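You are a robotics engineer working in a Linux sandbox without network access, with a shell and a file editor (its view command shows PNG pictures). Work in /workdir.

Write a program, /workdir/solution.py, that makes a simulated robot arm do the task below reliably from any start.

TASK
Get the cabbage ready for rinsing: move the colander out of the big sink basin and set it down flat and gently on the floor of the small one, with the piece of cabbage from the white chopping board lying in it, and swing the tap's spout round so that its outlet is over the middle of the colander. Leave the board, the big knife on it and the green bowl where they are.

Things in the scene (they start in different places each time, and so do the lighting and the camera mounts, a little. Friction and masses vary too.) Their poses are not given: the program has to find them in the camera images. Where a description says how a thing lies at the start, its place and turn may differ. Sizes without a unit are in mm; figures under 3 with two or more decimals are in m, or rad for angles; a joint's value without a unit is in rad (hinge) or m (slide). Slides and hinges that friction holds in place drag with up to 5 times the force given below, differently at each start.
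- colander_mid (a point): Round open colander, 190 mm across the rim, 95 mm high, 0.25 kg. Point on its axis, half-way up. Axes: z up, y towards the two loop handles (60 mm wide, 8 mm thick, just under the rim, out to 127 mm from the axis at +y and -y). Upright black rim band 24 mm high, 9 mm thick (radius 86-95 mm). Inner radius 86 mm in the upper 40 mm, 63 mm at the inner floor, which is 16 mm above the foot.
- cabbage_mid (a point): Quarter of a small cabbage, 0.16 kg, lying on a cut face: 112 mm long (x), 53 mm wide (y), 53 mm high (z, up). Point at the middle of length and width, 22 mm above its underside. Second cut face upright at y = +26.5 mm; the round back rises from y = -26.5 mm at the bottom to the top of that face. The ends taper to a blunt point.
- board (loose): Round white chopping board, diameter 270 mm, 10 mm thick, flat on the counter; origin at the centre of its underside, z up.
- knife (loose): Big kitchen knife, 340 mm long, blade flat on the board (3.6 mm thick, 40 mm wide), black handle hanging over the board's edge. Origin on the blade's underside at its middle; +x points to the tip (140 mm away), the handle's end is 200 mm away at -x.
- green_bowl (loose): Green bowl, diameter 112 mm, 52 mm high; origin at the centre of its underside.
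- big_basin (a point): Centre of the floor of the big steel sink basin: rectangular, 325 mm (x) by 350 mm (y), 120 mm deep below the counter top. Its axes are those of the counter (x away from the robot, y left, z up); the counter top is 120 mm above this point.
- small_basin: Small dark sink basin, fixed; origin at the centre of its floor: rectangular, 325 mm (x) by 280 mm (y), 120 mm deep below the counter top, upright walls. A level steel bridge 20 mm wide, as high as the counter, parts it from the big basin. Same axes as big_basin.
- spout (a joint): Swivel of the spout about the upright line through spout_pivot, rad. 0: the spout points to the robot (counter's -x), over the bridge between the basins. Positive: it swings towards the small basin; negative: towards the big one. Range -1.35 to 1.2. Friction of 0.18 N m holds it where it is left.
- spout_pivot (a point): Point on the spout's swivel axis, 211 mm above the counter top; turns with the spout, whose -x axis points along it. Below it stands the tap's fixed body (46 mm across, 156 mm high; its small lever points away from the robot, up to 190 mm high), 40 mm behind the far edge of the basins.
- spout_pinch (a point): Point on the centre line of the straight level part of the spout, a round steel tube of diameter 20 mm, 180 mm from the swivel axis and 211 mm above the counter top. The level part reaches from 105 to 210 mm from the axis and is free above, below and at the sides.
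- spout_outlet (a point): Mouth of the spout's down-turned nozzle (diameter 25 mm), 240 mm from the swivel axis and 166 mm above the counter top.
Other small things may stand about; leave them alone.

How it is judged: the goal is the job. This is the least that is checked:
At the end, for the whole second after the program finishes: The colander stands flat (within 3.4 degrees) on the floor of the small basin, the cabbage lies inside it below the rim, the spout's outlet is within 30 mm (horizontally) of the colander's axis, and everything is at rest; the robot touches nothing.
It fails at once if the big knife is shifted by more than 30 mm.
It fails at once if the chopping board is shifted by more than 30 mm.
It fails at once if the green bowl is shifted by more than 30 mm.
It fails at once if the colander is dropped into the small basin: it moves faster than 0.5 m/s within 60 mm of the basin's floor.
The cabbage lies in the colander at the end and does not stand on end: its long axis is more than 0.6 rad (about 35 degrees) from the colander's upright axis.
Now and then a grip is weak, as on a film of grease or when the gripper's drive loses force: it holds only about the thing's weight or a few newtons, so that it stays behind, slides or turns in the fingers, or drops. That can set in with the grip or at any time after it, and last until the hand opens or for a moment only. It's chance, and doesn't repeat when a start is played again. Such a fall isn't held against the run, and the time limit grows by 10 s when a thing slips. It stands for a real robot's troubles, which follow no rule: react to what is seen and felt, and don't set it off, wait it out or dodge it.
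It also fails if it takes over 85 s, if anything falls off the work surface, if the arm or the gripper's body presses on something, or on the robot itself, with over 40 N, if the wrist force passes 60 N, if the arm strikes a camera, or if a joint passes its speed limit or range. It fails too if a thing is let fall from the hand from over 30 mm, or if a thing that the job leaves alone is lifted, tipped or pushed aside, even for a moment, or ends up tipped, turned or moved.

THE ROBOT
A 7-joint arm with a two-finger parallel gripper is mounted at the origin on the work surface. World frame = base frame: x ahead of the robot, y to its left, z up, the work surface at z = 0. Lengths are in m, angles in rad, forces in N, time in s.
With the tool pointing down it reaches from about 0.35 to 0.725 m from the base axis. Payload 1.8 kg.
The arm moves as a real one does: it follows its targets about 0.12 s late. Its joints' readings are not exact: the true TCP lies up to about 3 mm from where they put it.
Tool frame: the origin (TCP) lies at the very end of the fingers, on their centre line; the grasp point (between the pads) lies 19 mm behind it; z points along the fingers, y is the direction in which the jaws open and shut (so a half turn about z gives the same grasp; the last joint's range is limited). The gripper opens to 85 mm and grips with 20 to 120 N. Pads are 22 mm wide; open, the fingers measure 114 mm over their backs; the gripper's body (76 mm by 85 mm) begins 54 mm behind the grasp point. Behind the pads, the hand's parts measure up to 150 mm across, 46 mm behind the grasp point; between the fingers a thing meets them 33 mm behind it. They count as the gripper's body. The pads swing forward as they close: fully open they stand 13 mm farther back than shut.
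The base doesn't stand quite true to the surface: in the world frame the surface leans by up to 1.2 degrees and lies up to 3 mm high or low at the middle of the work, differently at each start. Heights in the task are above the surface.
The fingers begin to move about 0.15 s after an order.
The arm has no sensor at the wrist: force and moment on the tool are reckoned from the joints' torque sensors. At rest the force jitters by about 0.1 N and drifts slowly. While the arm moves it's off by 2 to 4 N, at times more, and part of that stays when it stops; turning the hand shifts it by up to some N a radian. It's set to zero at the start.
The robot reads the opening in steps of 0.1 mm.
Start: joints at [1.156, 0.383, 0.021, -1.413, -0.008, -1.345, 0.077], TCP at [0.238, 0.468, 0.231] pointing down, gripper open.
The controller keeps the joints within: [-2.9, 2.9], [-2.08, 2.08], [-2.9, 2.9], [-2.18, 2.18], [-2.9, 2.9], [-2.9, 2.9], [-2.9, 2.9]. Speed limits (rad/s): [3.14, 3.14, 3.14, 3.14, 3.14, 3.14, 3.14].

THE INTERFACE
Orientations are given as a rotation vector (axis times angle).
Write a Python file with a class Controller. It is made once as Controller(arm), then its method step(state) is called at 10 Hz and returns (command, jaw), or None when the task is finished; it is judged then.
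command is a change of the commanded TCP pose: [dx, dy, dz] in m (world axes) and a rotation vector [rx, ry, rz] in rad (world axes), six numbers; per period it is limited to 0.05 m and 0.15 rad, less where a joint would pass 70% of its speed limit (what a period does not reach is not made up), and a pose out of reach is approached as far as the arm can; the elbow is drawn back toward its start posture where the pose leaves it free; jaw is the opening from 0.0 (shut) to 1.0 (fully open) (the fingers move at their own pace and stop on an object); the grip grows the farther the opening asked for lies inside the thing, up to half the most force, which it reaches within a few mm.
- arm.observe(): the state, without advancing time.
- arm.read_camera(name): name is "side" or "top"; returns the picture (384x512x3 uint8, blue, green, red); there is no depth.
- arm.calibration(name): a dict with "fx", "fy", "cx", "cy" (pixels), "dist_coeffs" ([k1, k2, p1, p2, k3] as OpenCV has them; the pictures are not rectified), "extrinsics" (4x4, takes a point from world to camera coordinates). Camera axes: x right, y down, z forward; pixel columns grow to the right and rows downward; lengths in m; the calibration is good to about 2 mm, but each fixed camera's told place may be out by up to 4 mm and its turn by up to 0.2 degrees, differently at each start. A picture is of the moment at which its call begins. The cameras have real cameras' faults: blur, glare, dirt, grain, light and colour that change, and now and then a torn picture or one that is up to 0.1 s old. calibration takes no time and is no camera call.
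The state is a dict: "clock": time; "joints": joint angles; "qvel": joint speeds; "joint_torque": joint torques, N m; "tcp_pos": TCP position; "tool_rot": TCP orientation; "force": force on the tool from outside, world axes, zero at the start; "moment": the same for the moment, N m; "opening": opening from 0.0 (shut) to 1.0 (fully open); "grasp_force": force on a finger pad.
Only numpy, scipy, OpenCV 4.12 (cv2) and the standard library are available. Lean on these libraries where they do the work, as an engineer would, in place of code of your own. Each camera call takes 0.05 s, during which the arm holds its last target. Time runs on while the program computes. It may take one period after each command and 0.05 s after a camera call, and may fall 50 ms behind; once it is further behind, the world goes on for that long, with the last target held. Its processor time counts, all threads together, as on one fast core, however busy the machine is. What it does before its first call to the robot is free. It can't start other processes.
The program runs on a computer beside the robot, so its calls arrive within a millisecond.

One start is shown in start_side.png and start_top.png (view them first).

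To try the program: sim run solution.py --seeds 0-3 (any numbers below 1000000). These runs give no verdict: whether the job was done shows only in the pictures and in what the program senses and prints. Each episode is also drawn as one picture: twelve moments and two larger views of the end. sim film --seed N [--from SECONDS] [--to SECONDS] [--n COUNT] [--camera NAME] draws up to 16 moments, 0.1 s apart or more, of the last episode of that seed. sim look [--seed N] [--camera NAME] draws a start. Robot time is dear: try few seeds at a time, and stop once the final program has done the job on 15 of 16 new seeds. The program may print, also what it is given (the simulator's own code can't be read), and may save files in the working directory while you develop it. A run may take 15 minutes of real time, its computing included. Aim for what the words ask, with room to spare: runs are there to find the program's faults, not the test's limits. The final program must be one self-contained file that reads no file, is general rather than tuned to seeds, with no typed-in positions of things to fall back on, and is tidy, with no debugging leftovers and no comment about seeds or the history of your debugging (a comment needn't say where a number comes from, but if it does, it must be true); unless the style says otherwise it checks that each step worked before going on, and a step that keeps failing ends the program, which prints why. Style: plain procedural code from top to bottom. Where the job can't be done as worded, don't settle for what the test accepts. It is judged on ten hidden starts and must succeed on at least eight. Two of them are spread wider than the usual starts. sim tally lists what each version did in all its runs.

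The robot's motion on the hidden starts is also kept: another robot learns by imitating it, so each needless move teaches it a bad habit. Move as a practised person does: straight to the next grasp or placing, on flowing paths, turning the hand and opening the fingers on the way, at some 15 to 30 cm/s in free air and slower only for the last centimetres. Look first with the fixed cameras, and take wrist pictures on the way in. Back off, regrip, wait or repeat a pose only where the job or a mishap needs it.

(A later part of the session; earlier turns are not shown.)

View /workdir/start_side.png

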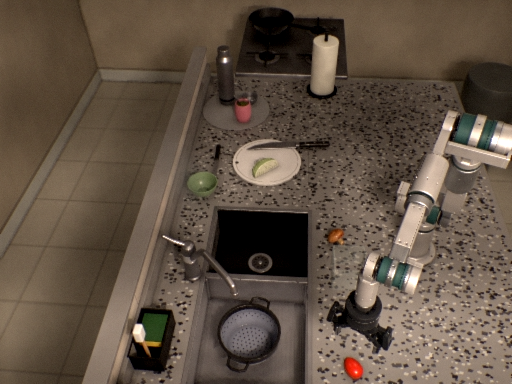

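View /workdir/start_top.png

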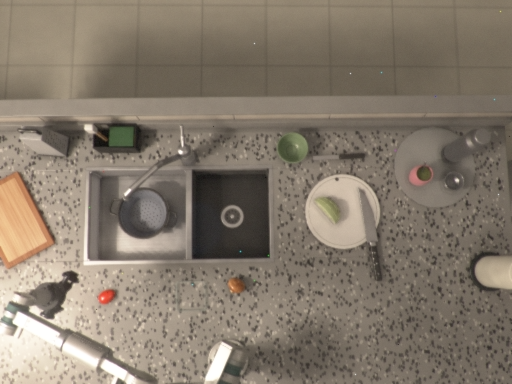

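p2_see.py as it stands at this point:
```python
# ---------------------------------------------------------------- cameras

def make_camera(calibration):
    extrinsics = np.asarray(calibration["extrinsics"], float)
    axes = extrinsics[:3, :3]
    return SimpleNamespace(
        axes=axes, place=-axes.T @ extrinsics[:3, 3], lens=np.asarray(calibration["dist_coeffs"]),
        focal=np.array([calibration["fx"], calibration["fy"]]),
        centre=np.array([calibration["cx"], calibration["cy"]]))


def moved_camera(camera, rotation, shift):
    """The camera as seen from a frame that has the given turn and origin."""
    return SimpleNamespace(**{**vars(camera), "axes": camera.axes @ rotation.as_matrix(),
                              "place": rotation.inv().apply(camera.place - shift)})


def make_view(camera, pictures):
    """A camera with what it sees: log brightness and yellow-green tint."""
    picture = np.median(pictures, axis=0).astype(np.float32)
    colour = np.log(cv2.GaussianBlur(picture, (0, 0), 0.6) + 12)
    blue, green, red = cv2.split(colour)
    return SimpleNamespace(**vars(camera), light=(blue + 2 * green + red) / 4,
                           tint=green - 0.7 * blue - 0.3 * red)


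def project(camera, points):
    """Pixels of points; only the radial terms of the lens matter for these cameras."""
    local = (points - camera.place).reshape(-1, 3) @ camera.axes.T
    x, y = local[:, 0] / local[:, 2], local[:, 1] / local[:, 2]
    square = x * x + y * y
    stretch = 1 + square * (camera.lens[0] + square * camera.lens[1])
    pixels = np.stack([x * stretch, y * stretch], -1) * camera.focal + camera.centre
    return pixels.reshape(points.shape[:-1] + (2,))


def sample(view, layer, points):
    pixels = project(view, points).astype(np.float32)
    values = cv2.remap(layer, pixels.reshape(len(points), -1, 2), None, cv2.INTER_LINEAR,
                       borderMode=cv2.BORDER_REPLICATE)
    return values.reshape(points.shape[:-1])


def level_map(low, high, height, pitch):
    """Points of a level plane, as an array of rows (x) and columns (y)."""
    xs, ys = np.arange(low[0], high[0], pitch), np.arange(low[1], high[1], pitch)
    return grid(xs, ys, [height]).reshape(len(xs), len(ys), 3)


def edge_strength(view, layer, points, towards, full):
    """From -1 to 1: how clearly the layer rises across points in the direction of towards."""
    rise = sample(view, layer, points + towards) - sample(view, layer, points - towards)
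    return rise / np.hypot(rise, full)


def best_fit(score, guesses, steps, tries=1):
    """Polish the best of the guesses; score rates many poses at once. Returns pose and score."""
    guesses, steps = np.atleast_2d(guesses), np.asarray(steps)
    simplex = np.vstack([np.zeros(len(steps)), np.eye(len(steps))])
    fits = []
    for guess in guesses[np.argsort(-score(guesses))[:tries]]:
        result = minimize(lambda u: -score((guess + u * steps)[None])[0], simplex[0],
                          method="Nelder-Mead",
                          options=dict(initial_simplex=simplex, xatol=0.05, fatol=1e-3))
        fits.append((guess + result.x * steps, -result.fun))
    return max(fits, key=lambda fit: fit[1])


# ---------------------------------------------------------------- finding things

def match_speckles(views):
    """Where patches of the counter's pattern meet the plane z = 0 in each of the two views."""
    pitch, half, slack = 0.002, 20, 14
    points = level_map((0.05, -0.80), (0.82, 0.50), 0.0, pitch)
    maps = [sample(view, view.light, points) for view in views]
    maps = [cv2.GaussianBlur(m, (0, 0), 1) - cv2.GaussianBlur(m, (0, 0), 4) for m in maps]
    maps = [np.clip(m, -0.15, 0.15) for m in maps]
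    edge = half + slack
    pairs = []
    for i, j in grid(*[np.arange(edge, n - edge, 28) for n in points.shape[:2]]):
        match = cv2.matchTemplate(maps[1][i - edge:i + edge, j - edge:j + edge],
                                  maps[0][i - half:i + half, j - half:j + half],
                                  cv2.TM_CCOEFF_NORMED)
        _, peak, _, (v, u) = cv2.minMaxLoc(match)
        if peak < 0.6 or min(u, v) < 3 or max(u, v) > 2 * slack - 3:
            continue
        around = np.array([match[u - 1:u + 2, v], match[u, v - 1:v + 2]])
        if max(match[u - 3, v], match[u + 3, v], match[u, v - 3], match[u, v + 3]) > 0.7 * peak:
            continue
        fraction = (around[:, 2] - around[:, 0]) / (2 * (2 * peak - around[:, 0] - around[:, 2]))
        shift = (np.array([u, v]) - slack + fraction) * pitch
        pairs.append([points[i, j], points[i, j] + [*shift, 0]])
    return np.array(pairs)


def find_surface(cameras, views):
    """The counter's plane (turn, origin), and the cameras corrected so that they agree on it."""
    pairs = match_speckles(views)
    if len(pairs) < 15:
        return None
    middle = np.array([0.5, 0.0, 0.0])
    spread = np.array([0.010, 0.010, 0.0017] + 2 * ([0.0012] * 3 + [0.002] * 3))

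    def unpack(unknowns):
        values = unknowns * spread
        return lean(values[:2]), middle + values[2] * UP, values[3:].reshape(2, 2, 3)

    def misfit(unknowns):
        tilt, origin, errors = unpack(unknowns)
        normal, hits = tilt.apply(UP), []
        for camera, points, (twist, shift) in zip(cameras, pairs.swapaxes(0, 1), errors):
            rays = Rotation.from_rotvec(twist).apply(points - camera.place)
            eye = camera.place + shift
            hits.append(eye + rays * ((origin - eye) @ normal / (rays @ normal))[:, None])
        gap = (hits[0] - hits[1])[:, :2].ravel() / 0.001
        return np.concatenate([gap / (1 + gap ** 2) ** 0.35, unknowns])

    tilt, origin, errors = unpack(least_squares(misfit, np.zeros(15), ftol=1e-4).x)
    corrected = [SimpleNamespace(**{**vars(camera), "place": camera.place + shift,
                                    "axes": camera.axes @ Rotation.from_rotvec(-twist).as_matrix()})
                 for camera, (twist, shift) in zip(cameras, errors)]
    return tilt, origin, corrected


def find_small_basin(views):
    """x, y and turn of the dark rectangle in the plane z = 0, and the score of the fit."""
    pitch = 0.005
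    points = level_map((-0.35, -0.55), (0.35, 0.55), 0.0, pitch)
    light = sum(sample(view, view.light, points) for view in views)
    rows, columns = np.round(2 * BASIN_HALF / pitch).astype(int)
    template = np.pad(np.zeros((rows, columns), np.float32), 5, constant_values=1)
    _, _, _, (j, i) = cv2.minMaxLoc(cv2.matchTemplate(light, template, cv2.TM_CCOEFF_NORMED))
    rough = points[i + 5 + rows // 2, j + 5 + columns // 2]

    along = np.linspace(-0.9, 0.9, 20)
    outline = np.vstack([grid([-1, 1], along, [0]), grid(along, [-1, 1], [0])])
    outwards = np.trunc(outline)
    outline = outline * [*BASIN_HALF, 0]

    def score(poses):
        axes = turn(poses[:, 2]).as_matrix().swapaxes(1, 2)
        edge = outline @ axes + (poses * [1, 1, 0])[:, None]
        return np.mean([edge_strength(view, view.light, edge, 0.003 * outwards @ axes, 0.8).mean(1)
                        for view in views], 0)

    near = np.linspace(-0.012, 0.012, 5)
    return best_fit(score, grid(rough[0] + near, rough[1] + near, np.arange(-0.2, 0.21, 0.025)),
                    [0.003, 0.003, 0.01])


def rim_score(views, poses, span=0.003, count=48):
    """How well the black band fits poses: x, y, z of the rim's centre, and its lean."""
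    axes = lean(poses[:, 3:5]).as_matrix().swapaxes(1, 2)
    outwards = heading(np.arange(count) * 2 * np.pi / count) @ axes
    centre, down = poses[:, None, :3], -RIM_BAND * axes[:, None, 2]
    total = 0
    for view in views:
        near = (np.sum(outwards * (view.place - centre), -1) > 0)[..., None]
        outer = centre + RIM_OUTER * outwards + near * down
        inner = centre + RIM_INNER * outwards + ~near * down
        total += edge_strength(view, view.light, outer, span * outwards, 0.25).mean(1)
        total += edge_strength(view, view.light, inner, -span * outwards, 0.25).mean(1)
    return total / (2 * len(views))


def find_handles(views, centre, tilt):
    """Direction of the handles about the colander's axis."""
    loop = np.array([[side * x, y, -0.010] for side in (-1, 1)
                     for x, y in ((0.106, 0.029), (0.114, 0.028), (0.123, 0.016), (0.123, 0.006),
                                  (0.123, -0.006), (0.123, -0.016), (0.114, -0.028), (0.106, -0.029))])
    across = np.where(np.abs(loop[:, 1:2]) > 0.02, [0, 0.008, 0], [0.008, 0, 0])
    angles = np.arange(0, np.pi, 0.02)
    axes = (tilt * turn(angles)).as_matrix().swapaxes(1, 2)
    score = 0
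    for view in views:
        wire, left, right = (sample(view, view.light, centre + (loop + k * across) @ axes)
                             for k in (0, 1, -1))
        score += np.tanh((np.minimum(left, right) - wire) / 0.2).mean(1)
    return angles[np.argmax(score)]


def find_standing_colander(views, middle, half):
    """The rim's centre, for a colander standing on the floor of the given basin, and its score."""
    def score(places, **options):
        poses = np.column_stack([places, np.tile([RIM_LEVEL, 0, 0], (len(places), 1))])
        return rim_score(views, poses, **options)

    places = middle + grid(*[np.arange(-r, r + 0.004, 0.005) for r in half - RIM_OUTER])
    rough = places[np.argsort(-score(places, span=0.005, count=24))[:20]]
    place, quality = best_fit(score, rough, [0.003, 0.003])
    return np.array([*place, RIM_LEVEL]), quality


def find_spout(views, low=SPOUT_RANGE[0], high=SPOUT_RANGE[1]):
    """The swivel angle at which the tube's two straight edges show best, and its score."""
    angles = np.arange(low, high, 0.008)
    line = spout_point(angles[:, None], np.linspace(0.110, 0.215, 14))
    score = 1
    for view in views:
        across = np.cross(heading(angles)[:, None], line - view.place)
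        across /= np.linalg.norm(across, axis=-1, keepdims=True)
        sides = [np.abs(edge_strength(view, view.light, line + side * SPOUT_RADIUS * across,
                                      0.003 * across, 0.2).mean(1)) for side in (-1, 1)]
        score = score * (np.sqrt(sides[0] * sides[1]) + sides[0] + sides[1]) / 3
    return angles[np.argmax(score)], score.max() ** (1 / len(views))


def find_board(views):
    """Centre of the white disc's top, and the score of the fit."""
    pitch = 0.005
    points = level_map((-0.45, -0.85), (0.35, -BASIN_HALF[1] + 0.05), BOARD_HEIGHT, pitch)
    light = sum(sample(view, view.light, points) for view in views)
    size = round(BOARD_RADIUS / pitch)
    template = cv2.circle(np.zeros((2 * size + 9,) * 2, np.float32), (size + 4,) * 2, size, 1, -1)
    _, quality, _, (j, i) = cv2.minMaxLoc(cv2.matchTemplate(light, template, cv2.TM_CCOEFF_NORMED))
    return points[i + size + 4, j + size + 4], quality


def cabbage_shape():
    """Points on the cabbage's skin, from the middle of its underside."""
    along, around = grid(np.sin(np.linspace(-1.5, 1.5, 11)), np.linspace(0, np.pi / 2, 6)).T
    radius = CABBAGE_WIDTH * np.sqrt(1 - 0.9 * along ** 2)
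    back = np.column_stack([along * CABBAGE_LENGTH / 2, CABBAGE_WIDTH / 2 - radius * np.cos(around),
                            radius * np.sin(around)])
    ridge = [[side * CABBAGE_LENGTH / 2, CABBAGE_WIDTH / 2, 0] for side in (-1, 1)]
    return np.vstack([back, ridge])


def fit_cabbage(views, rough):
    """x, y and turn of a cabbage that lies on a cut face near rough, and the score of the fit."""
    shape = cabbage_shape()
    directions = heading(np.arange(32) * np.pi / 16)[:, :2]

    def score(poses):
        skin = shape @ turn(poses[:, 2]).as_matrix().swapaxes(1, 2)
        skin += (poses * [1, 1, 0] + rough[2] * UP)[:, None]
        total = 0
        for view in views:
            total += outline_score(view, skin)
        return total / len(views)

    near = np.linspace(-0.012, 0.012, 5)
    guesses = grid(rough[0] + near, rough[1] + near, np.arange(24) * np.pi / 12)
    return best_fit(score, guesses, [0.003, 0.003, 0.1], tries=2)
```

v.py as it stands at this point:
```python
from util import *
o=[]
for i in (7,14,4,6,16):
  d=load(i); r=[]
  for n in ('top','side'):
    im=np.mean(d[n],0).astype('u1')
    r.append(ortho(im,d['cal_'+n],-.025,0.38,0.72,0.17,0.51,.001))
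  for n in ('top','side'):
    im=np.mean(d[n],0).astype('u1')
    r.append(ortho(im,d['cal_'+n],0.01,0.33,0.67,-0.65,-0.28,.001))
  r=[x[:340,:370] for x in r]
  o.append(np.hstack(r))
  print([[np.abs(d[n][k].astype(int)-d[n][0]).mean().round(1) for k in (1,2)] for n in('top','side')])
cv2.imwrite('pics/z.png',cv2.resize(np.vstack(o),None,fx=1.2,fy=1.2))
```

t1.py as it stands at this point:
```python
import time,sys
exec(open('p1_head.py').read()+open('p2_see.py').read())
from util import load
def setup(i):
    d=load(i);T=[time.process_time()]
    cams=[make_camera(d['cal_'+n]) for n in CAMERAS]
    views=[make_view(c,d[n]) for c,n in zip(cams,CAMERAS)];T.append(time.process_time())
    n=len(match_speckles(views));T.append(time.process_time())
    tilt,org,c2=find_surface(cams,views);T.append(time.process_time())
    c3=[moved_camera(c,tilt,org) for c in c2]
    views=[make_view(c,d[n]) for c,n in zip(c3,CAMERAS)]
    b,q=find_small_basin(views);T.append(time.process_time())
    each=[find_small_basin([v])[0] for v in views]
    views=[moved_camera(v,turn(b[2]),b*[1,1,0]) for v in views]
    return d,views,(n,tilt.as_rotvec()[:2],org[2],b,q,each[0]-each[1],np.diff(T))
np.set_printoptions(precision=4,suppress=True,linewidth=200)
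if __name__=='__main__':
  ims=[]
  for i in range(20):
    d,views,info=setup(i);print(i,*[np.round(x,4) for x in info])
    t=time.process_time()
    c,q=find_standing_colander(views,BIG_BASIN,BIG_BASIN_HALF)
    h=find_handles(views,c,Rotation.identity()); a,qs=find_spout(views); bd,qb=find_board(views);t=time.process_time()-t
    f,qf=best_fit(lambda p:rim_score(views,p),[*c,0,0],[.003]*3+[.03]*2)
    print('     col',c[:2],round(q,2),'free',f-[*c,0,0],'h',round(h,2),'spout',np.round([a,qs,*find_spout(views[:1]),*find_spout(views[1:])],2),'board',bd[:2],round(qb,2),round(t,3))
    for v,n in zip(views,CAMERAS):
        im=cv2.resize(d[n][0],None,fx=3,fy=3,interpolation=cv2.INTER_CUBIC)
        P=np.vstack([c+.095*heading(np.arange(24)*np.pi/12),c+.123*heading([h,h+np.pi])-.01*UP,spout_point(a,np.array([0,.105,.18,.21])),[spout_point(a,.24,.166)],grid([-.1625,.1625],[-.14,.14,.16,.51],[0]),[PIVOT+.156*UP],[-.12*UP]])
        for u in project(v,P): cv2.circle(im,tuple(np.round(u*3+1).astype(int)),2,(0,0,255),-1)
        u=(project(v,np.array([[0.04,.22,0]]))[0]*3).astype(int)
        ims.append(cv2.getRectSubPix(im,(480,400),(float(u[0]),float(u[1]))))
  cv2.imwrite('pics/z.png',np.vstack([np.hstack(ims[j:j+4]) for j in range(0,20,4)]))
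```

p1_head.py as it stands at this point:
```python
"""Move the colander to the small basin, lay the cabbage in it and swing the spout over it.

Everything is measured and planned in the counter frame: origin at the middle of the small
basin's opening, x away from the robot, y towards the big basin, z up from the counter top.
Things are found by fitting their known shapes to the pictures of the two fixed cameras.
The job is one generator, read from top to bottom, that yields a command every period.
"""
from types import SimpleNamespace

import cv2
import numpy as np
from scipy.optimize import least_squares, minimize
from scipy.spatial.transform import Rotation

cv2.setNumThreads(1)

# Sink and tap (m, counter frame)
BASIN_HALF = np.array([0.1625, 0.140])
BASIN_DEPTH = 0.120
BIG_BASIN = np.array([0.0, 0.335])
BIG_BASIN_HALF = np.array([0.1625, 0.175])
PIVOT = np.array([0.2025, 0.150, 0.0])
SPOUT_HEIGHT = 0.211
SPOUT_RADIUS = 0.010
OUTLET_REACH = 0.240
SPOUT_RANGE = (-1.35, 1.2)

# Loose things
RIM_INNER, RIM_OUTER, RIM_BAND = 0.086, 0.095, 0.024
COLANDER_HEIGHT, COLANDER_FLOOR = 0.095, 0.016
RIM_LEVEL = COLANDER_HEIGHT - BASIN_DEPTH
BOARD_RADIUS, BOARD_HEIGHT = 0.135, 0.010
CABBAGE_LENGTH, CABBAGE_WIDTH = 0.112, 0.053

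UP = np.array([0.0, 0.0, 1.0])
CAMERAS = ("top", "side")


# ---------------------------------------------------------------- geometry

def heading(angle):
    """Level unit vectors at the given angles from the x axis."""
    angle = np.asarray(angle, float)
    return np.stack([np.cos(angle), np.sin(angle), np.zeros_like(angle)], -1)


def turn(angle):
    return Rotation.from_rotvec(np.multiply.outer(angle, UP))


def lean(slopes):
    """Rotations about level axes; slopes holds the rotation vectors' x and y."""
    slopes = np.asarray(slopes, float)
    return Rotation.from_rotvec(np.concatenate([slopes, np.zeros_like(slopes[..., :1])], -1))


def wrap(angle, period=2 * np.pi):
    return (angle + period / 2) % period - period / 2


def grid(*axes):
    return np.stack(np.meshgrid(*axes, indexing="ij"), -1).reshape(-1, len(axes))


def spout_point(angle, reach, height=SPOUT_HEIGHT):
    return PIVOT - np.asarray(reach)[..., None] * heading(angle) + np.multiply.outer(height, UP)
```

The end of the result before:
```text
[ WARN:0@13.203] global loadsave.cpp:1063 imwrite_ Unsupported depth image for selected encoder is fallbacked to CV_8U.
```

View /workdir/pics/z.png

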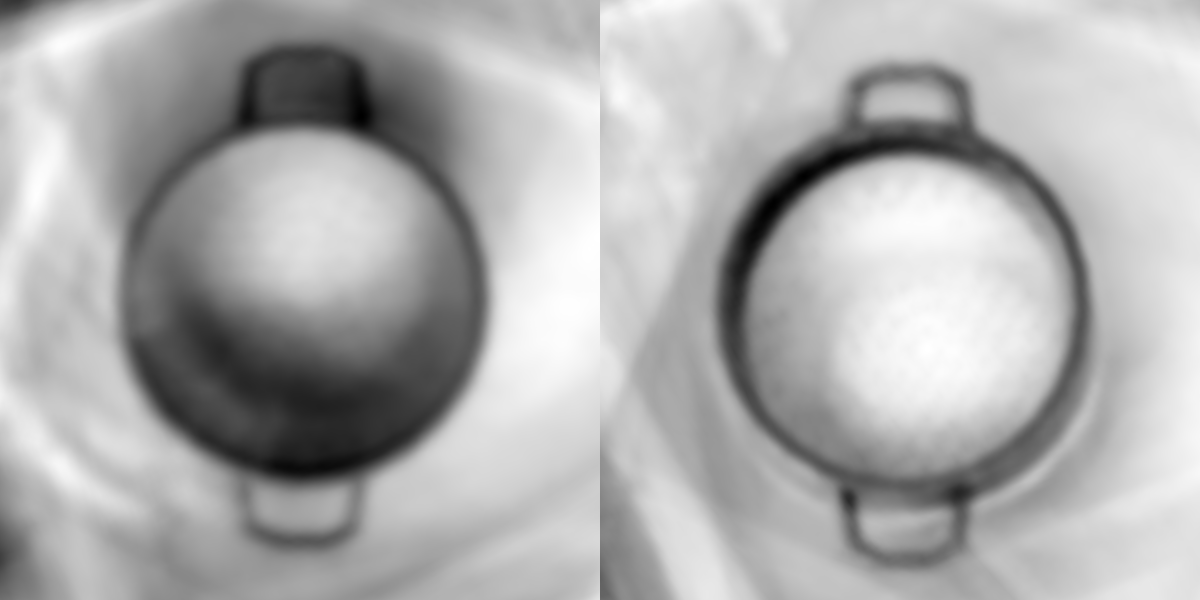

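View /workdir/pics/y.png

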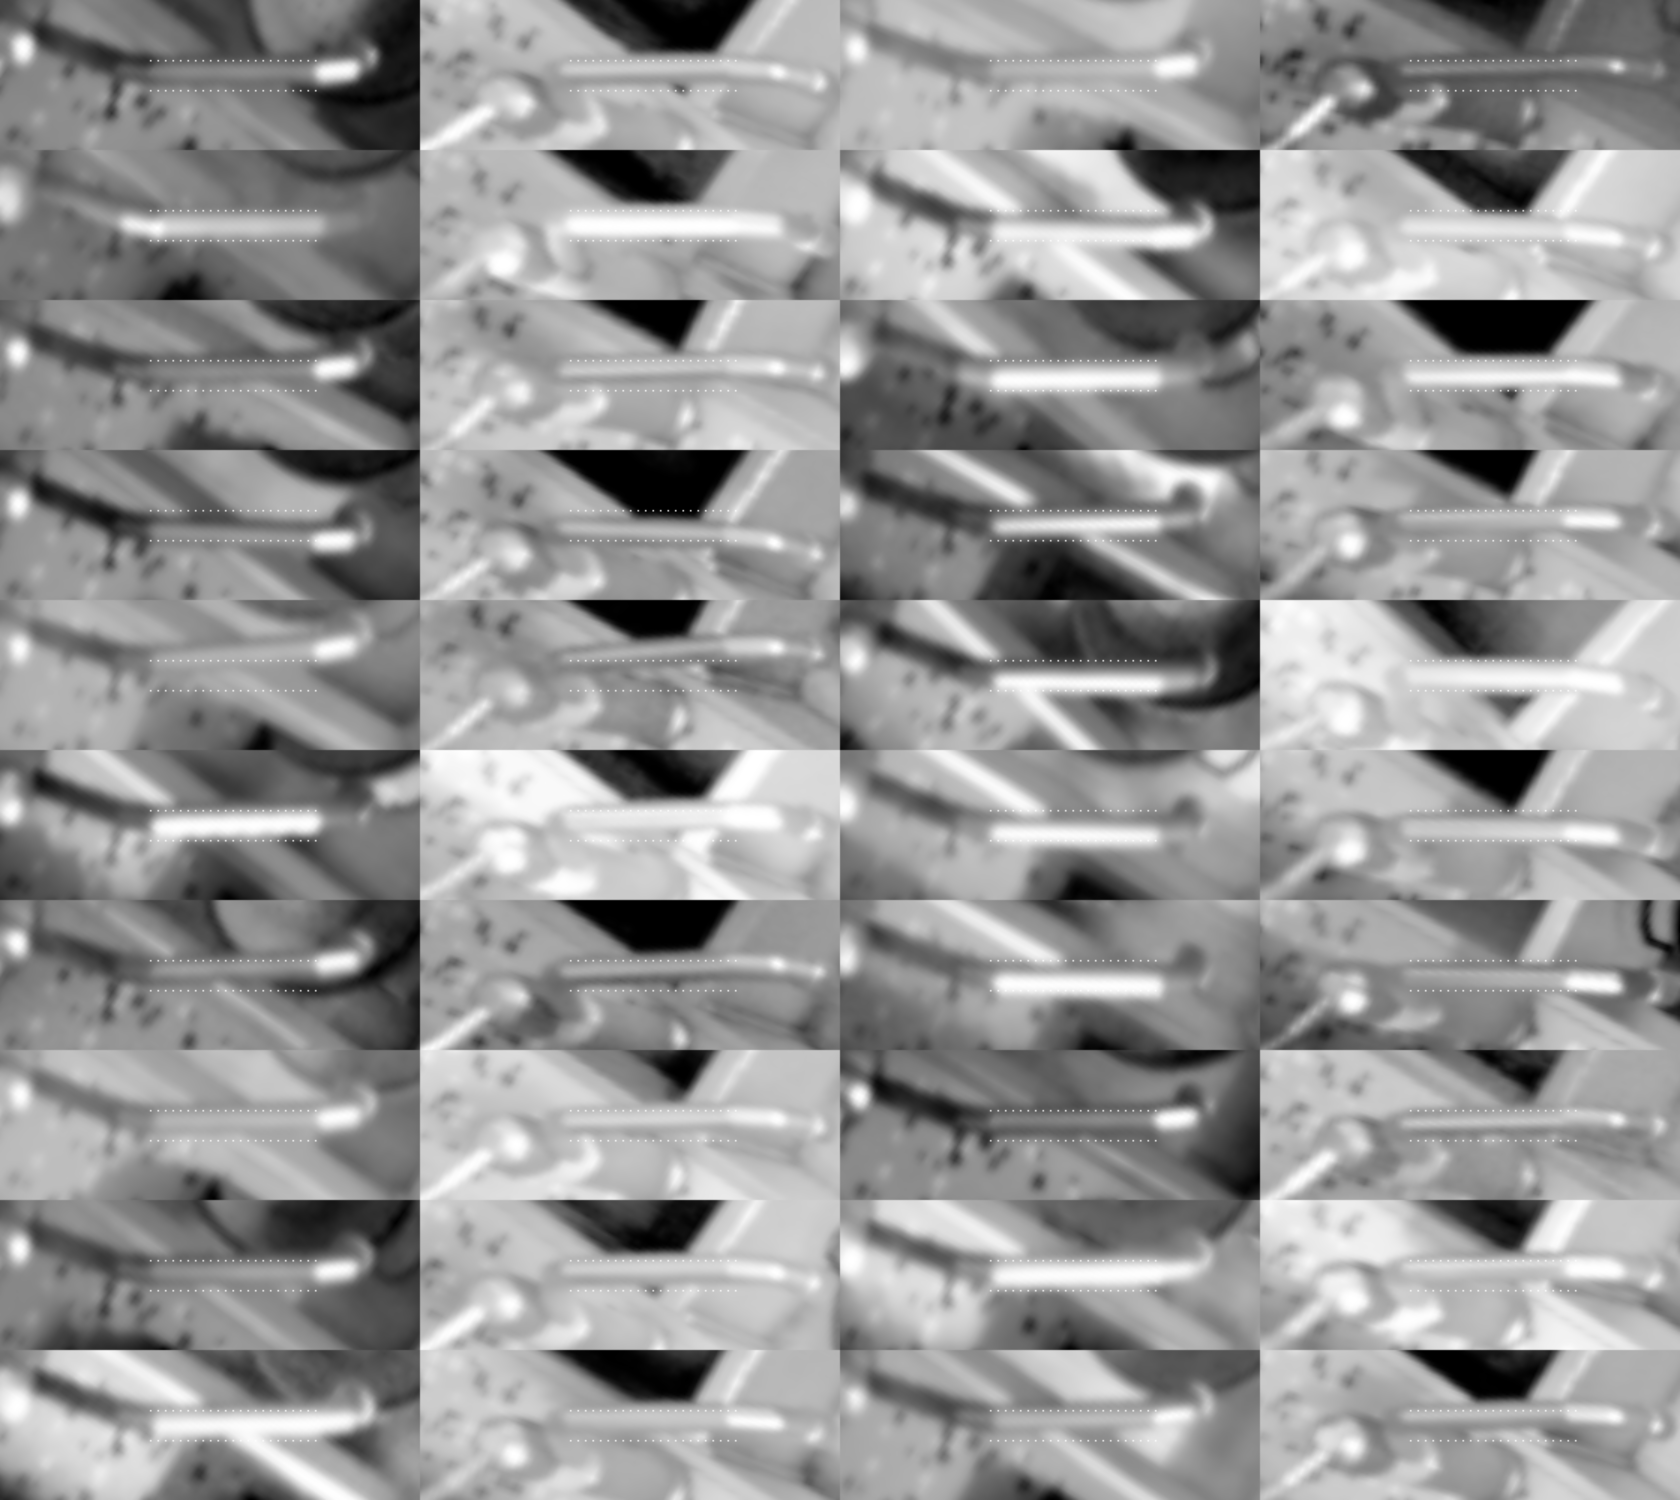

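```bash
cd /workdir; python3 - <<'E'
s=open('p2_see.py').read()
a=s.index('def find_handles');b=s.index('def find_standing')
s=s[:a]+'''def find_handles(views, centre, tilt):
    """Direction of the handles about the colander's axis."""
    loop = grid([-1, 1], [-1, 1], [1])[:, None] * [
        [0.104, 0.029, -0.012], [0.110, 0.028, -0.012], [0.116, 0.026, -0.012],
        [0.123, 0.013, -0.012], [0.123, 0.005, -0.012]]
    loop = loop.reshape(-1, 3)
    across = np.where(np.abs(loop[:, 1:2]) > 0.02, [0, 0.007, 0], [0.007, 0, 0])
    angles = np.arange(0, np.pi, 0.02)
    axes = (tilt * turn(angles)).as_matrix().swapaxes(1, 2)
    score = sum(ridge_strength(view, -view.light, centre + loop @ axes, across @ axes).mean(1)
                for view in views)
    return angles[np.argmax(score)]


'''+s[b:]
a=s.index('def find_spout');b=s.index('def find_board')
s=s[:a]+'''def find_spout(views, low=SPOUT_RANGE[0], high=SPOUT_RANGE[1]):
    """The swivel angle at which the tube's sheen shows best, and its score."""
    angles = np.arange(low, high, 0.008)
    reach = np.linspace(0.108, 0.228, 21)
    line = spout_point(angles[:, None], reach, SPOUT_HEIGHT - 0.4 * np.maximum(reach - 0.210, 0))
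    score = 1
    for view in views:
        across = np.cross(heading(angles)[:, None], line - view.place)
        across *= 0.008 / np.linalg.norm(across, axis=-1, keepdims=True)
        score = score * (ridge_strength(view, view.light, line, across).mean(1) + 0.02)
    return angles[np.argmax(score)], score.max() ** (1 / len(views))


'''+s[b:]
s=s.replace('''def best_fit''','''def ridge_strength(view, layer, points, across):
    """From 0 to 1: how clearly the layer is higher at points than on both sides of them."""
    middle, left, right = (sample(view, layer, points + side * across) for side in (0, 1, -1))
    return np.tanh(np.maximum(middle - np.maximum(left, right), 0) / 0.15)


def best_fit''')
a=s.index('def cabbage_shape')
s=s[:a]+'''def cabbage_shape():
    """Points on the cabbage's skin, from the middle of its underside."""
    along, around = grid(np.sin(np.linspace(-1.5, 1.5, 13)), np.linspace(0, np.pi / 2, 7)).T
    radius = CABBAGE_WIDTH * np.sqrt(1 - 0.9 * along ** 2)
    back = np.column_stack([along * CABBAGE_LENGTH / 2, CABBAGE_WIDTH / 2 - radius * np.cos(around),
                            radius * np.sin(around)])
    ridge = [[side * CABBAGE_LENGTH / 2, CABBAGE_WIDTH / 2, 0] for side in (-1, 1)]
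    return np.vstack([back, ridge])


def tint_patch(view, rough):
    """The yellow-green tint around rough, above that of the background, and its corner pixel."""
    corner = np.round(project(view, rough + 0.025 * UP)).astype(int) - 26
    patch = cv2.getRectSubPix(view.tint, (53, 53), tuple(corner + 26.0))
    patch = patch - np.median(patch)
    return np.clip(patch / np.percentile(patch, 93), 0, 1), corner


def fit_cabbage(views, rough):
    """x, y and turn of a cabbage that lies on a cut face near rough, and the score of the fit."""
    shape = cabbage_shape()
    patches = [tint_patch(view, rough) for view in views]

    def overlap(view, patch, corner, skin):
        hull = cv2.convexHull(np.round((project(view, skin) - corner + 0.5) * 64 - 8).astype(np.int32))
        mask = cv2.fillConvexPoly(np.zeros((4 * 53,) * 2, np.uint8), hull, 255, shift=4)
        mask = cv2.resize(mask, patch.shape, interpolation=cv2.INTER_AREA).astype(np.float32)
        return cv2.matchTemplate(patch, mask, cv2.TM_CCOEFF_NORMED)[0, 0]

    def score(poses):
        skins = shape @ turn(poses[:, 2]).as_matrix().swapaxes(1, 2)
        skins += (poses * [1, 1, 0] + rough[2] * UP)[:, None]
        return np.array([np.mean([overlap(view, *patch, skin) for view, patch in zip(views, patches)])
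                         for skin in skins])

    guesses = grid([rough[0]], [rough[1]], np.arange(12) * np.pi / 6)
    first = best_fit(score, guesses, [0.004, 0.004, 0.2])
    flipped = best_fit(score, first[0] + [0, 0, np.pi], [0.004, 0.004, 0.2])
    return max(first, flipped, key=lambda fit: fit[1])


def green_spot(view, points, allowed):
    """The point of a level map, among those allowed, with the strongest cabbage-sized tint."""
    tint = sample(view, view.tint, points)
    spot = cv2.GaussianBlur(tint, (0, 0), 4) - cv2.GaussianBlur(tint, (0, 0), 12)
    spot = np.where(allowed, spot, -1)
    return points.reshape(-1, 3)[np.argmax(spot)], spot.max()


'''
open('p2_see.py','w').write(s)
E
cat > t3.py <<'E'
from t1 import *
import t1,pickle
S=pickle.load(open('data/S.pk','rb'))
ims=[];ims2=[]
C=[find_standing_colander(v,BIG_BASIN,BIG_BASIN_HALF)[0] for d,v in S]
for band,ri,ro,dz in [(b,ri,ro,dz) for b in(.008,.014,.024) for ri,ro in((.086,.095),(.084,.093)) for dz in (0,-.004)]:
    t1.RIM_BAND,t1.RIM_INNER,t1.RIM_OUTER=band,ri,ro
    print(band,ri,ro,dz,np.mean([best_fit(lambda p:rim_score(v,np.column_stack([p,np.tile([c[2]+dz,0,0],(len(p),1))])),c[:2],[.003]*2)[1] for c,(d,v) in zip(C,S)]))
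t1.RIM_BAND,t1.RIM_INNER,t1.RIM_OUTER=.024,.086,.095
for i,(d,views) in enumerate(S):
    c=C[i];h=find_handles(views,c,Rotation.identity()); a,qs=find_spout(views); bd,qb=find_board(views)
    t=time.process_time()
    P=level_map(bd-.16,bd+.16,.035,.004)
    r,g=green_spot(views[0],P,np.linalg.norm((P-bd)[...,:2],axis=-1)<.115);r=r*[1,1,0]+.01*UP
    p,q=fit_cabbage(views,r);t=time.process_time()-t
    p0,q0=fit_cabbage(views[:1],r)
    print(i,'h',np.round([h]+[find_handles([v],c,Rotation.identity()) for v in views],2),'spout',np.round([a,qs,*find_spout(views[:1]),*find_spout(views[1:])],2),'cab',round(g,3),p,round(q,2),p0-p,round(q0,2),round(t,2))
    for v,n in zip(views,CAMERAS):
        im=cv2.resize(d[n][0],None,fx=4,fy=4,interpolation=cv2.INTER_CUBIC)
        sk=turn(p[2]).apply(cabbage_shape())+[*p[:2],.01]
        cv2.polylines(im,[cv2.convexHull(np.round(project(v,sk)*4+1.5).astype('i4'))],True,(0,0,255),1)
        u=(project(v,r)*4)
        ims.append(cv2.getRectSubPix(im,(220,220),(float(u[0]),float(u[1]))))
cv2.imwrite('pics/z.png',np.vstack([np.hstack(ims[j:j+8]) for j in range(0,40,8)]))
E
OMP_NUM_THREADS=1 python3 t3.py
```

View /workdir/pics/z.png

```text
0.008 0.086 0.095 0 0.39187795370817186
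0.008 0.086 0.095 -0.004 0.45978334099054335
0.008 0.084 0.093 0 0.45757668316364286
0.008 0.084 0.093 -0.004 0.5171818152070046
0.014 0.086 0.095 0 0.484959214925766
0.014 0.086 0.095 -0.004 0.5277449145913125
0.014 0.084 0.093 0 0.5211333796381951
0.014 0.084 0.093 -0.004 0.5501614734530449
0.024 0.086 0.095 0 0.5061859101057052
0.024 0.086 0.095 -0.004 0.5148236468434334
0.024 0.084 0.093 0 0.5288643807172775
0.024 0.084 0.093 -0.004 0.5307398796081543
0 h [1.82 1.8  1.82] spout [-0.89  0.81 -0.89  0.74 -0.88  1.01] cab 0.108 [-0.0692 -0.3498  4.3097] 0.98 [ 0.0013  0.0007 -0.0172] 0.98 0.15
1 h [1.5  1.44 1.36] spout [-0.94  0.97 -0.94  0.93 -0.93  1.02] cab 0.087 [-0.098  -0.4173  0.7462] 0.91 [ 0.0015 -0.0001 -0.003 ] 0.97 0.15
2 h [1.1  1.14 1.1 ] spout [-1.05  0.66  0.11  0.51 -1.04  1.01] cab 0.111 [-0.0105 -0.3272  0.1526] 0.96 [-0.001   0.0021 -0.0401] 0.97 0.16
3 h [1.22 1.22 1.2 ] spout [-0.99  0.77 -0.99  0.63 -0.98  1.01] cab 0.099 [-0.0871 -0.3248  5.6576] 0.91 [ 0.0012  0.0019 -0.0422] 0.97 0.16
4 h [1.22 1.2  1.22] spout [-0.94  0.83 -0.95  0.81 -0.93  0.98] cab 0.112 [-0.066  -0.4767  4.2054] 0.96 [ 0.0007  0.0005 -0.0174] 0.98 0.19
5 h [1.08 1.08 1.08] spout [-0.89  0.59 -0.91  0.92 -0.89  0.9 ] cab 0.108 [ 0.0078 -0.401   5.4857] 0.62 [ 0.0033  0.0009 -0.0167] 0.97 0.18
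6 h [1.38 1.36 1.38] spout [-0.93  0.9  -0.93  0.81 -0.93  1.01] cab 0.11 [-0.1126 -0.2706  0.2962] 0.95 [-0.0006  0.0013  0.0042] 0.97 0.18
7 h [1.9 1.9 1.9] spout [-0.95  0.79 -0.95  0.63 -0.94  1.  ] cab 0.106 [ 0.0255 -0.4018  0.1662] 0.81 [-0.0016  0.0001 -0.0611] 0.97 0.16
8 h [1.44 1.46 1.44] spout [-0.91  0.77 -0.92  0.69 -0.9   1.  ] cab 0.097 [-0.0797 -0.3067  4.8831] 0.98 [0.0003 0.0001 0.0069] 0.98 0.15
9 h [2.04 2.06 2.04] spout [-0.99  0.68 -1.01  0.86 -0.97  0.96] cab 0.106 [-0.1591 -0.3611  0.607 ] 0.96 [-0.001   0.0013  0.0065] 0.96 0.15
10 h [1.94 1.94 1.94] spout [-1.05  0.82 -1.05  0.72 -1.05  0.94] cab 0.108 [-0.0637 -0.3904  0.1238] 0.96 [-0.0005  0.0011 -0.0142] 0.97 0.14
11 h [1.18 1.18 1.18] spout [-0.97  0.71 -0.97  0.62 -0.96  0.99] cab 0.083 [ 0.0098 -0.4258  5.5478] 0.95 [ 0.0027  0.0017 -0.0364] 0.97 0.19
12 h [1.16 1.14 1.16] spout [-0.88  0.99 -0.89  0.98 -0.87  1.02] cab 0.104 [-0.1389 -0.3634  1.6114] 0.96 [-0.0005 -0.001  -0.0476] 0.98 0.16
13 h [1.02 1.04 1.02] spout [-1.05  0.92 -1.05  1.   -1.04  0.98] cab 0.105 [-0.1132 -0.2751  5.923 ] 0.95 [ 0.0006  0.002  -0.0043] 0.97 0.17
14 h [1.82 1.82 1.82] spout [-0.83  0.9  -0.84  0.93 -0.81  1.01] cab 0.108 [-0.2238 -0.3502  1.5962] 0.93 [-0.0001 -0.0005 -0.0601] 0.98 0.16
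15 h [1.4 1.4 1.4] spout [-1.04  0.99 -1.05  0.99 -1.03  1.02] cab 0.115 [-0.0699 -0.2967  0.2668] 0.96 [-0.0003  0.0017  0.0056] 0.97 0.15
16 h [1.96 1.94 1.98] spout [-1.09  0.74 -1.1   0.94 -1.07  0.89] cab 0.11 [-0.1099 -0.4647  3.6083] 0.98 [ 0.0005  0.0002 -0.0254] 0.98 0.15
17 h [1.7  0.44 1.7 ] spout [-0.99  0.93 -0.99  0.85 -0.99  1.01] cab 0.088 [-0.0589 -0.3398  0.4447] 0.91 [-0.0009  0.0014 -0.0439] 0.96 0.18
18 h [1.66 1.64 1.66] spout [-0.99  0.61 -1.01  0.99 -0.98  0.9 ] cab 0.107 [-0.1072 -0.3362  4.7597] 0.94 [ 0.0019  0.0008 -0.03  ] 0.97 0.15
19 h [1.62 1.58 1.62] spout [-0.93  0.59 -0.94  0.61 -0.93  0.95] cab 0.104 [-0.0495 -0.3926  0.1354] 0.97 [-0.0017  0.0015 -0.0685] 0.97 0.17
```

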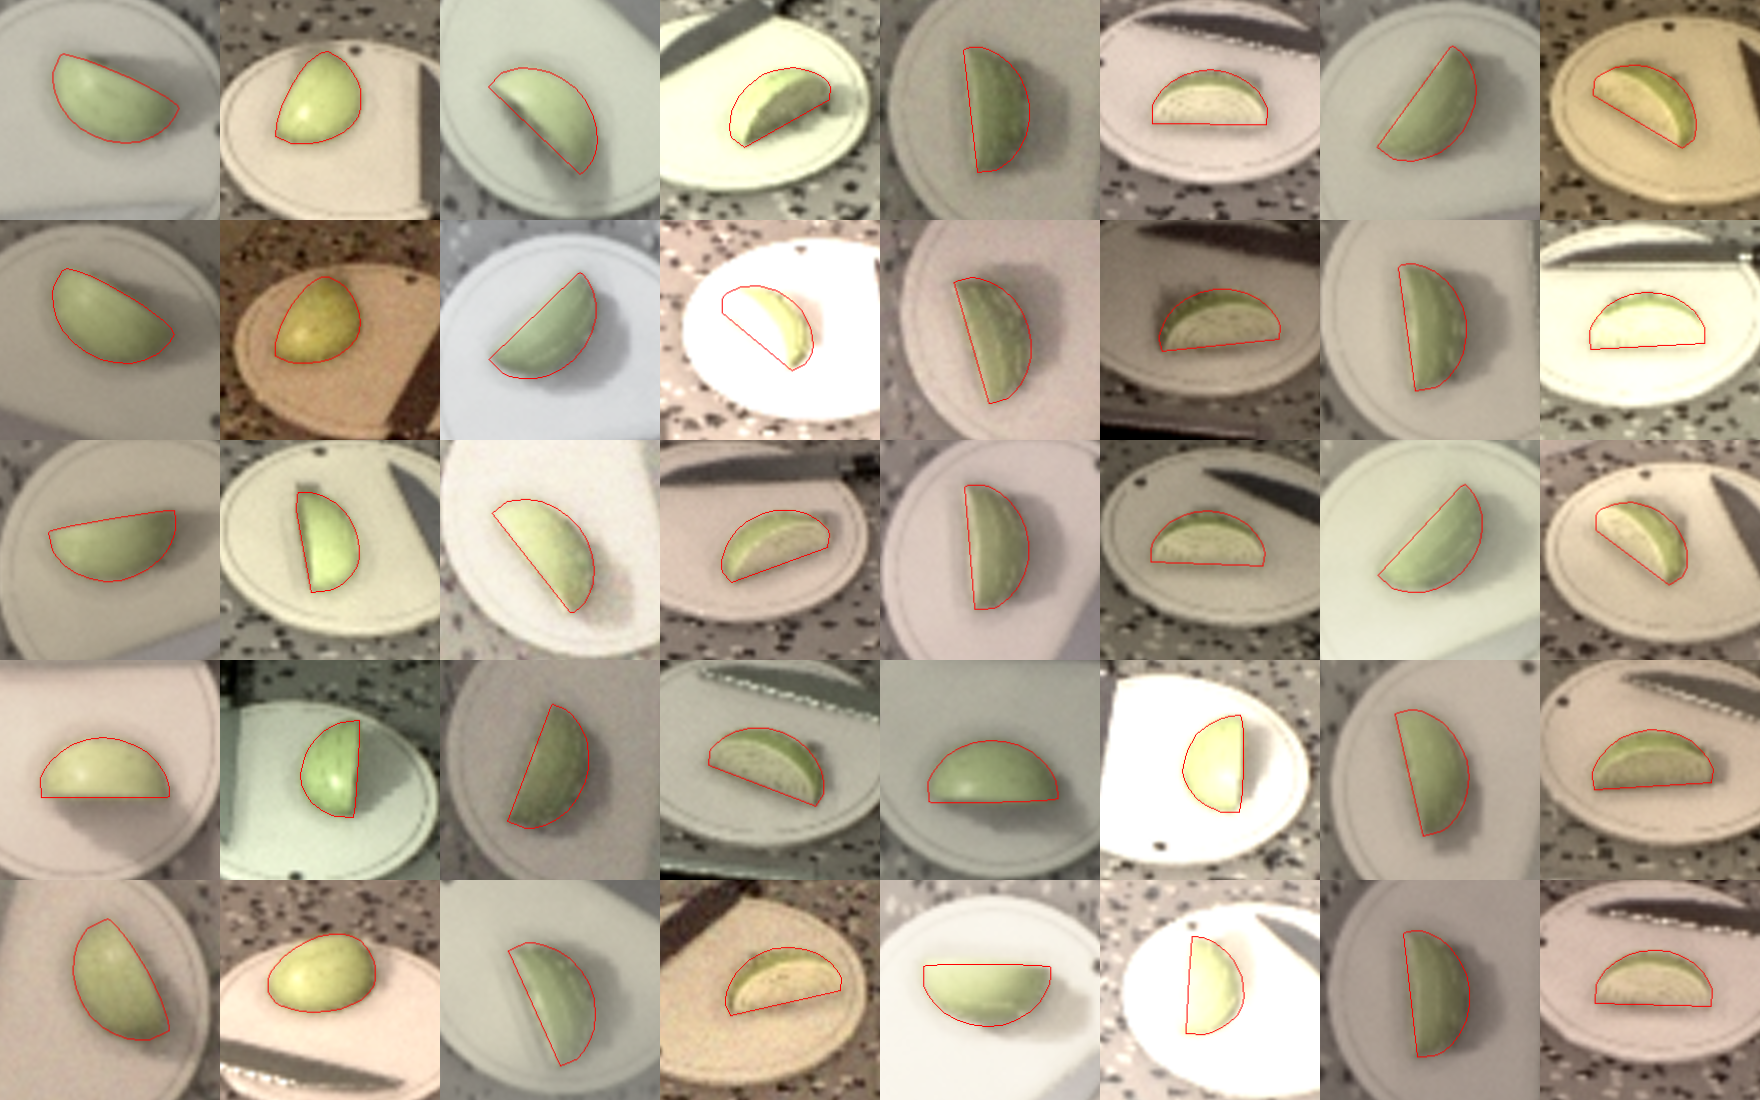

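```bash
cd /workdir; python3 - <<'E'
s=open('p2_see.py').read()
s=s.replace('''    centre, down = poses[:, None, :3], -RIM_BAND * axes[:, None, 2]
''','''    centre = poses[:, None, :3] - 0.003 * axes[:, None, 2]     # the band's edges look rounded
    down = -(RIM_BAND - 0.008) * axes[:, None, 2]
''').replace("centre + RIM_OUTER * outwards","centre + (RIM_OUTER - 0.001) * outwards").replace("centre + RIM_INNER * outwards","centre + (RIM_INNER - 0.001) * outwards")
open('p2_see.py','w').write(s)
s=open('p1_head.py').read()
s=s.replace('UP = np','''# Robot
PERIOD = 0.1
FULL_OPENING = 0.085
POINT_DOWN = Rotation.from_rotvec([np.pi, 0.0, 0.0])
FAST, CARRY, NEAR, CREEP = 0.28, 0.22, 0.10, 0.02      # m/s
TURN_RATE = 1.1                                        # rad/s

UP = np''').replace("from scipy.optimize","from scipy.ndimage import gaussian_filter1d\nfrom scipy.optimize")
open('p1_head.py','w').write(s)
E
cat > p3_move.py <<'E'
# ---------------------------------------------------------------- moving
# A hand pose is [x, y, z, yaw, lean x, lean y, gap between the pads], in the counter frame.

def hand(place, yaw, gap, slopes=(0.0, 0.0)):
    return np.array([*place, yaw, *slopes, gap])


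def raised(pose, height):
    return pose + height * np.eye(7)[2]


def with_gap(pose, gap):
    return np.array([*pose[:6], gap])


def tool_turn(pose):
    return lean(pose[4:6]) * turn(pose[3]) * POINT_DOWN


def measured_pose(bot):
    """The hand's pose by the arm's own readings."""
    tool = bot.axes.inv() * Rotation.from_rotvec(bot.state["tool_rot"]) * POINT_DOWN.inv()
    tilt = Rotation.align_vectors([tool.apply(UP)], [UP])[0]
    return hand(bot.axes.inv().apply(bot.state["tcp_pos"] - bot.origin),
                (tilt.inv() * tool).as_rotvec()[2], gap_now(bot), tilt.as_rotvec()[:2])


def gap_now(bot):
    return bot.state["opening"] * FULL_OPENING


def command(bot, pose):
    """Spend one period going to the pose."""
    shift = bot.axes.apply(pose[:3] - bot.pose[:3])
    twist = bot.axes.apply((tool_turn(pose) * tool_turn(bot.pose).inv()).as_rotvec())
    bot.pose = pose
    bot.state = yield [*shift, *twist], float(np.clip(pose[6] / FULL_OPENING, 0, 1))


def hold(bot, seconds):
    for _ in range(round(seconds / PERIOD)):
        yield from command(bot, bot.pose)


def trajectory(start, legs):
    """One pose per period along legs of (pose, speed, how far before it the corner is cut)."""
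    corners = [start] + [leg[0] for leg in legs]
    poses, speeds = [start], []
    for k, (corner, speed, cut) in enumerate(legs):
        if cut == 0:
            poses.append(corner)
            speeds.append(speed)
            continue
        enter, leave = (corner + (other - corner) * min(1, cut / np.linalg.norm((other - corner)[:3]))
                        for other in (poses[-1], corners[k + 2]))
        for u in np.linspace(0, 1, 9):
            poses.append((1 - u) ** 2 * enter + 2 * u * (1 - u) * corner + u ** 2 * leave)
            speeds.append(speed + u * (legs[k + 1][1] - speed))
    steps = np.diff(poses, axis=0)
    spans = np.maximum(np.linalg.norm(steps[:, :3], axis=1) / speeds,
                       np.linalg.norm(steps[:, 3:6], axis=1) / TURN_RATE)
    times = np.concatenate([[0], np.cumsum(spans + 1e-6)])
    fine = np.arange(-0.2, times[-1] + 0.3, PERIOD / 5)
    path = np.column_stack([np.interp(fine, times, column) for column in np.transpose(poses)])
    path = gaussian_filter1d(path, 6, axis=0, mode="nearest", truncate=2)[5::5]
    path[-1] = corners[-1]
    return path


def move(bot, legs, stop=None):
    """Follow the legs in one flowing motion; False if stop() cut it short."""
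    for pose in trajectory(bot.pose, legs):
        yield from command(bot, pose)
        if stop is not None and stop():
            return False
    return True


E
cat > p4_dev.py <<'E'
import pickle,time
def pics(bot,tag):
    p={n:bot.arm.read_camera(n) for n in CAMERAS}; bot.log['pics'].append((tag,p))
    return [make_view(c,[p[n]]) for c,n in zip(bot.cameras,CAMERAS)]
def job(bot):
    arm=bot.arm
    cams=[make_camera(arm.calibration(n)) for n in CAMERAS]
    P=[[arm.read_camera(n) for _ in range(3)] for n in CAMERAS]
    views=[make_view(c,p) for c,p in zip(cams,P)]
    tilt,org,cams=find_surface(cams,views)
    cams=[moved_camera(c,tilt,org) for c in cams]
    b,q=find_small_basin([make_view(c,p) for c,p in zip(cams,P)])
    bot.cameras=[moved_camera(c,turn(b[2]),b*[1,1,0]) for c in cams]
    bot.axes=tilt*turn(b[2]);bot.origin=org+tilt.apply(b*[1,1,0])
    bot.log.update(cams=bot.cameras,axes=bot.axes,origin=bot.origin)
    views=[make_view(c,p) for c,p in zip(bot.cameras,P)]
    c,q=find_standing_colander(views,BIG_BASIN,BIG_BASIN_HALF)
    h=find_handles(views,c,Rotation.identity());a,_=find_spout(views);bd,_=find_board(views)
    M=level_map(bd-.16,bd+.16,.035,.004)
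    r,g=green_spot(views[0],M,np.linalg.norm((M-bd)[...,:2],axis=-1)<.115);r=r*[1,1,0]+.01*UP
    cab,_=fit_cabbage(views,r)
    bot.pose=measured_pose(bot)
    print(arm.observe()['clock'],c,h,a,cab,bot.pose)
    def tag(t): bot.log['tags'].append((t,len(bot.log['s'])))
    al=np.clip(np.pi,h+.9,h+np.pi-.9)
    rot=(0.73 if h<np.pi/2 else np.pi-.73)-h
    g=hand(c+.0905*heading(al)-.030*UP,al-np.pi/2,.05)
    tag('toCol')
    yield from move(bot,[(raised(g,.16),FAST,.1),(raised(g,.04),FAST,0),(g,NEAR,0)])
    tag('close')
    yield from command(bot,with_gap(g,0)); yield from hold(bot,1.0)
    g=bot.pose
    T=np.array([.015,0,RIM_LEVEL])
    e=hand(T+.0905*heading(al+rot)-.03*UP,g[3]+rot,0)
    tag('carry')
    yield from move(bot,[(raised(g,.155),CARRY,.04),(raised(e,.155),CARRY,.04),(raised(e,.03),CARRY,0),(raised(e,.008),NEAR,0)])
    yield from hold(bot,.3)
    v=pics(bot,'held')
    tag('creep')
    f0=bot.state['force'][2]
    yield from move(bot,[(raised(e,-.008),.01,0)],lambda:bot.state['force'][2]-f0>6)
    tag('open');yield from hold(bot,.3)
    yield from command(bot,with_gap(bot.pose,.04)); yield from hold(bot,.7)
    e=bot.pose
    yaw=wrap(cab[2]-.1,np.pi)+.1
    g=hand([*cab[:2],.011],yaw,.08)
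    tag('toCab')
    yield from move(bot,[(raised(e,.18),FAST,.08),(raised(g,.12),FAST,.06),(raised(g,.03),FAST,0),(g,NEAR,0)])
    tag('close')
    yield from command(bot,with_gap(g,0.04))
    v=pics(bot,'atcab');print('col',find_standing_colander(v,np.zeros(2),BASIN_HALF))
    yield from hold(bot,.8);g=bot.pose
    e=hand([.015,0,-.103],(yaw+a)/2,.04)
    tag('carry')
    yield from move(bot,[(raised(g,.06),CARRY,.04),(raised(e,.17),CARRY,.06),(raised(e,.07),CARRY,0),(raised(e,.008),NEAR,0)])
    yield from hold(bot,.3)
    tag('creep')
    f0=bot.state['force'][2]
    yield from move(bot,[(raised(e,-.008),.01,0)],lambda:bot.state['force'][2]-f0>6)
    tag('open');yield from hold(bot,.3)
    yield from command(bot,with_gap(bot.pose,.066)); yield from hold(bot,.6)
    e=bot.pose
    def fork(a,gap,k):
        sl=k*np.array([np.sin(.45),-np.cos(.45)])
        return hand(spout_point(a,.185)-.021*lean(sl).apply(UP),a,gap,sl)
    g=fork(a,.06,.2)
    over=g.copy();over[:3]+=.08*lean(g[4:6]).apply(UP)
    mid=(e+over)/2;mid[2]=.28
    tag('toSpout')
    yield from move(bot,[(raised(e,.2),FAST,.09),(mid,FAST,.08),(over,FAST,.04),(g,NEAR,0)])
    tag('close')
    yield from command(bot,with_gap(g,0.026))
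    v=pics(bot,'atspout');print('col',find_standing_colander(v,np.zeros(2),BASIN_HALF))
    yield from hold(bot,.3)
    goal=np.arctan2(.15,.1875)
    tag('swing')
    yield from move(bot,[(fork(a+u*(goal+.016-a),.026,.2*(1-u)),.18,0) for u in np.linspace(0,1,20)[1:]])
    tag('open')
    yield from command(bot,with_gap(bot.pose,0.06));yield from hold(bot,.4)
    tag('up')
    yield from move(bot,[(raised(bot.pose,.09),FAST,0)])
    yield from hold(bot,.2)
    v=pics(bot,'end');print('spout',goal,find_spout(v[1:]),find_spout(v[:1]),find_standing_colander(v[1:],np.zeros(2),BASIN_HALF))
    pickle.dump(bot.log,open('logs/%05d.pk'%bot.id,'wb'));print('log',bot.id)
class Controller:
    def __init__(self,arm):
        self.bot=SimpleNamespace(arm=arm,log=dict(s=[],p=[],tags=[],pics=[]));self.job=None
    def step(self,state):
        try:
            if self.job is None:
                self.bot.id=int(abs(state['joints'].sum())*1e7)%100000
                self.bot.state=state;self.job=job(self.bot);return next(self.job)
            self.bot.log['s'].append(state);self.bot.log['p'].append(self.bot.pose)
            return self.job.send(state)
        except StopIteration: return None
E
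mkdir -p logs; cat p1_head.py p2_see.py p3_move.py p4_dev.py > dev.py; sim run dev.py --seeds 7
```

```text
seed 7: ran (29.59 s, 0.49 s of it while the program computed)
  peaks (forces smoothed over 0.04 s; joint_speed as a share of its limit): {'wrist_N': 11.85, 'joint_speed': 0.44}
  printed:
    0.7917 [ 0.01481348  0.36011133 -0.025     ] 1.9000000000000001 -0.9419999999999997 [ 0.02591841 -0.40205897  0.16971348] [-0.30053676  0.47709822  0.22292463  1.12853583 -0.01558735  0.01803679
      0.08504578]
    col (array([ 0.02241211, -0.02323926, -0.025     ]), np.float64(0.20397798717021942))
    col (array([ 0.02406367, -0.02536154, -0.025     ]), np.float64(0.24015632271766663))
    spout 0.6747409422235526 (np.float64(0.6820000000000017), np.float32(0.96753156)) (np.float64(0.1060000000000012), np.float32(0.73785096)) (array([ 0.02071143, -0.02334253, -0.025     ]), np.float64(0.3118516206741333))
    log 52677
seed 7 drawn, picture: /workdir/pics/film_23_7.png
1 run
```

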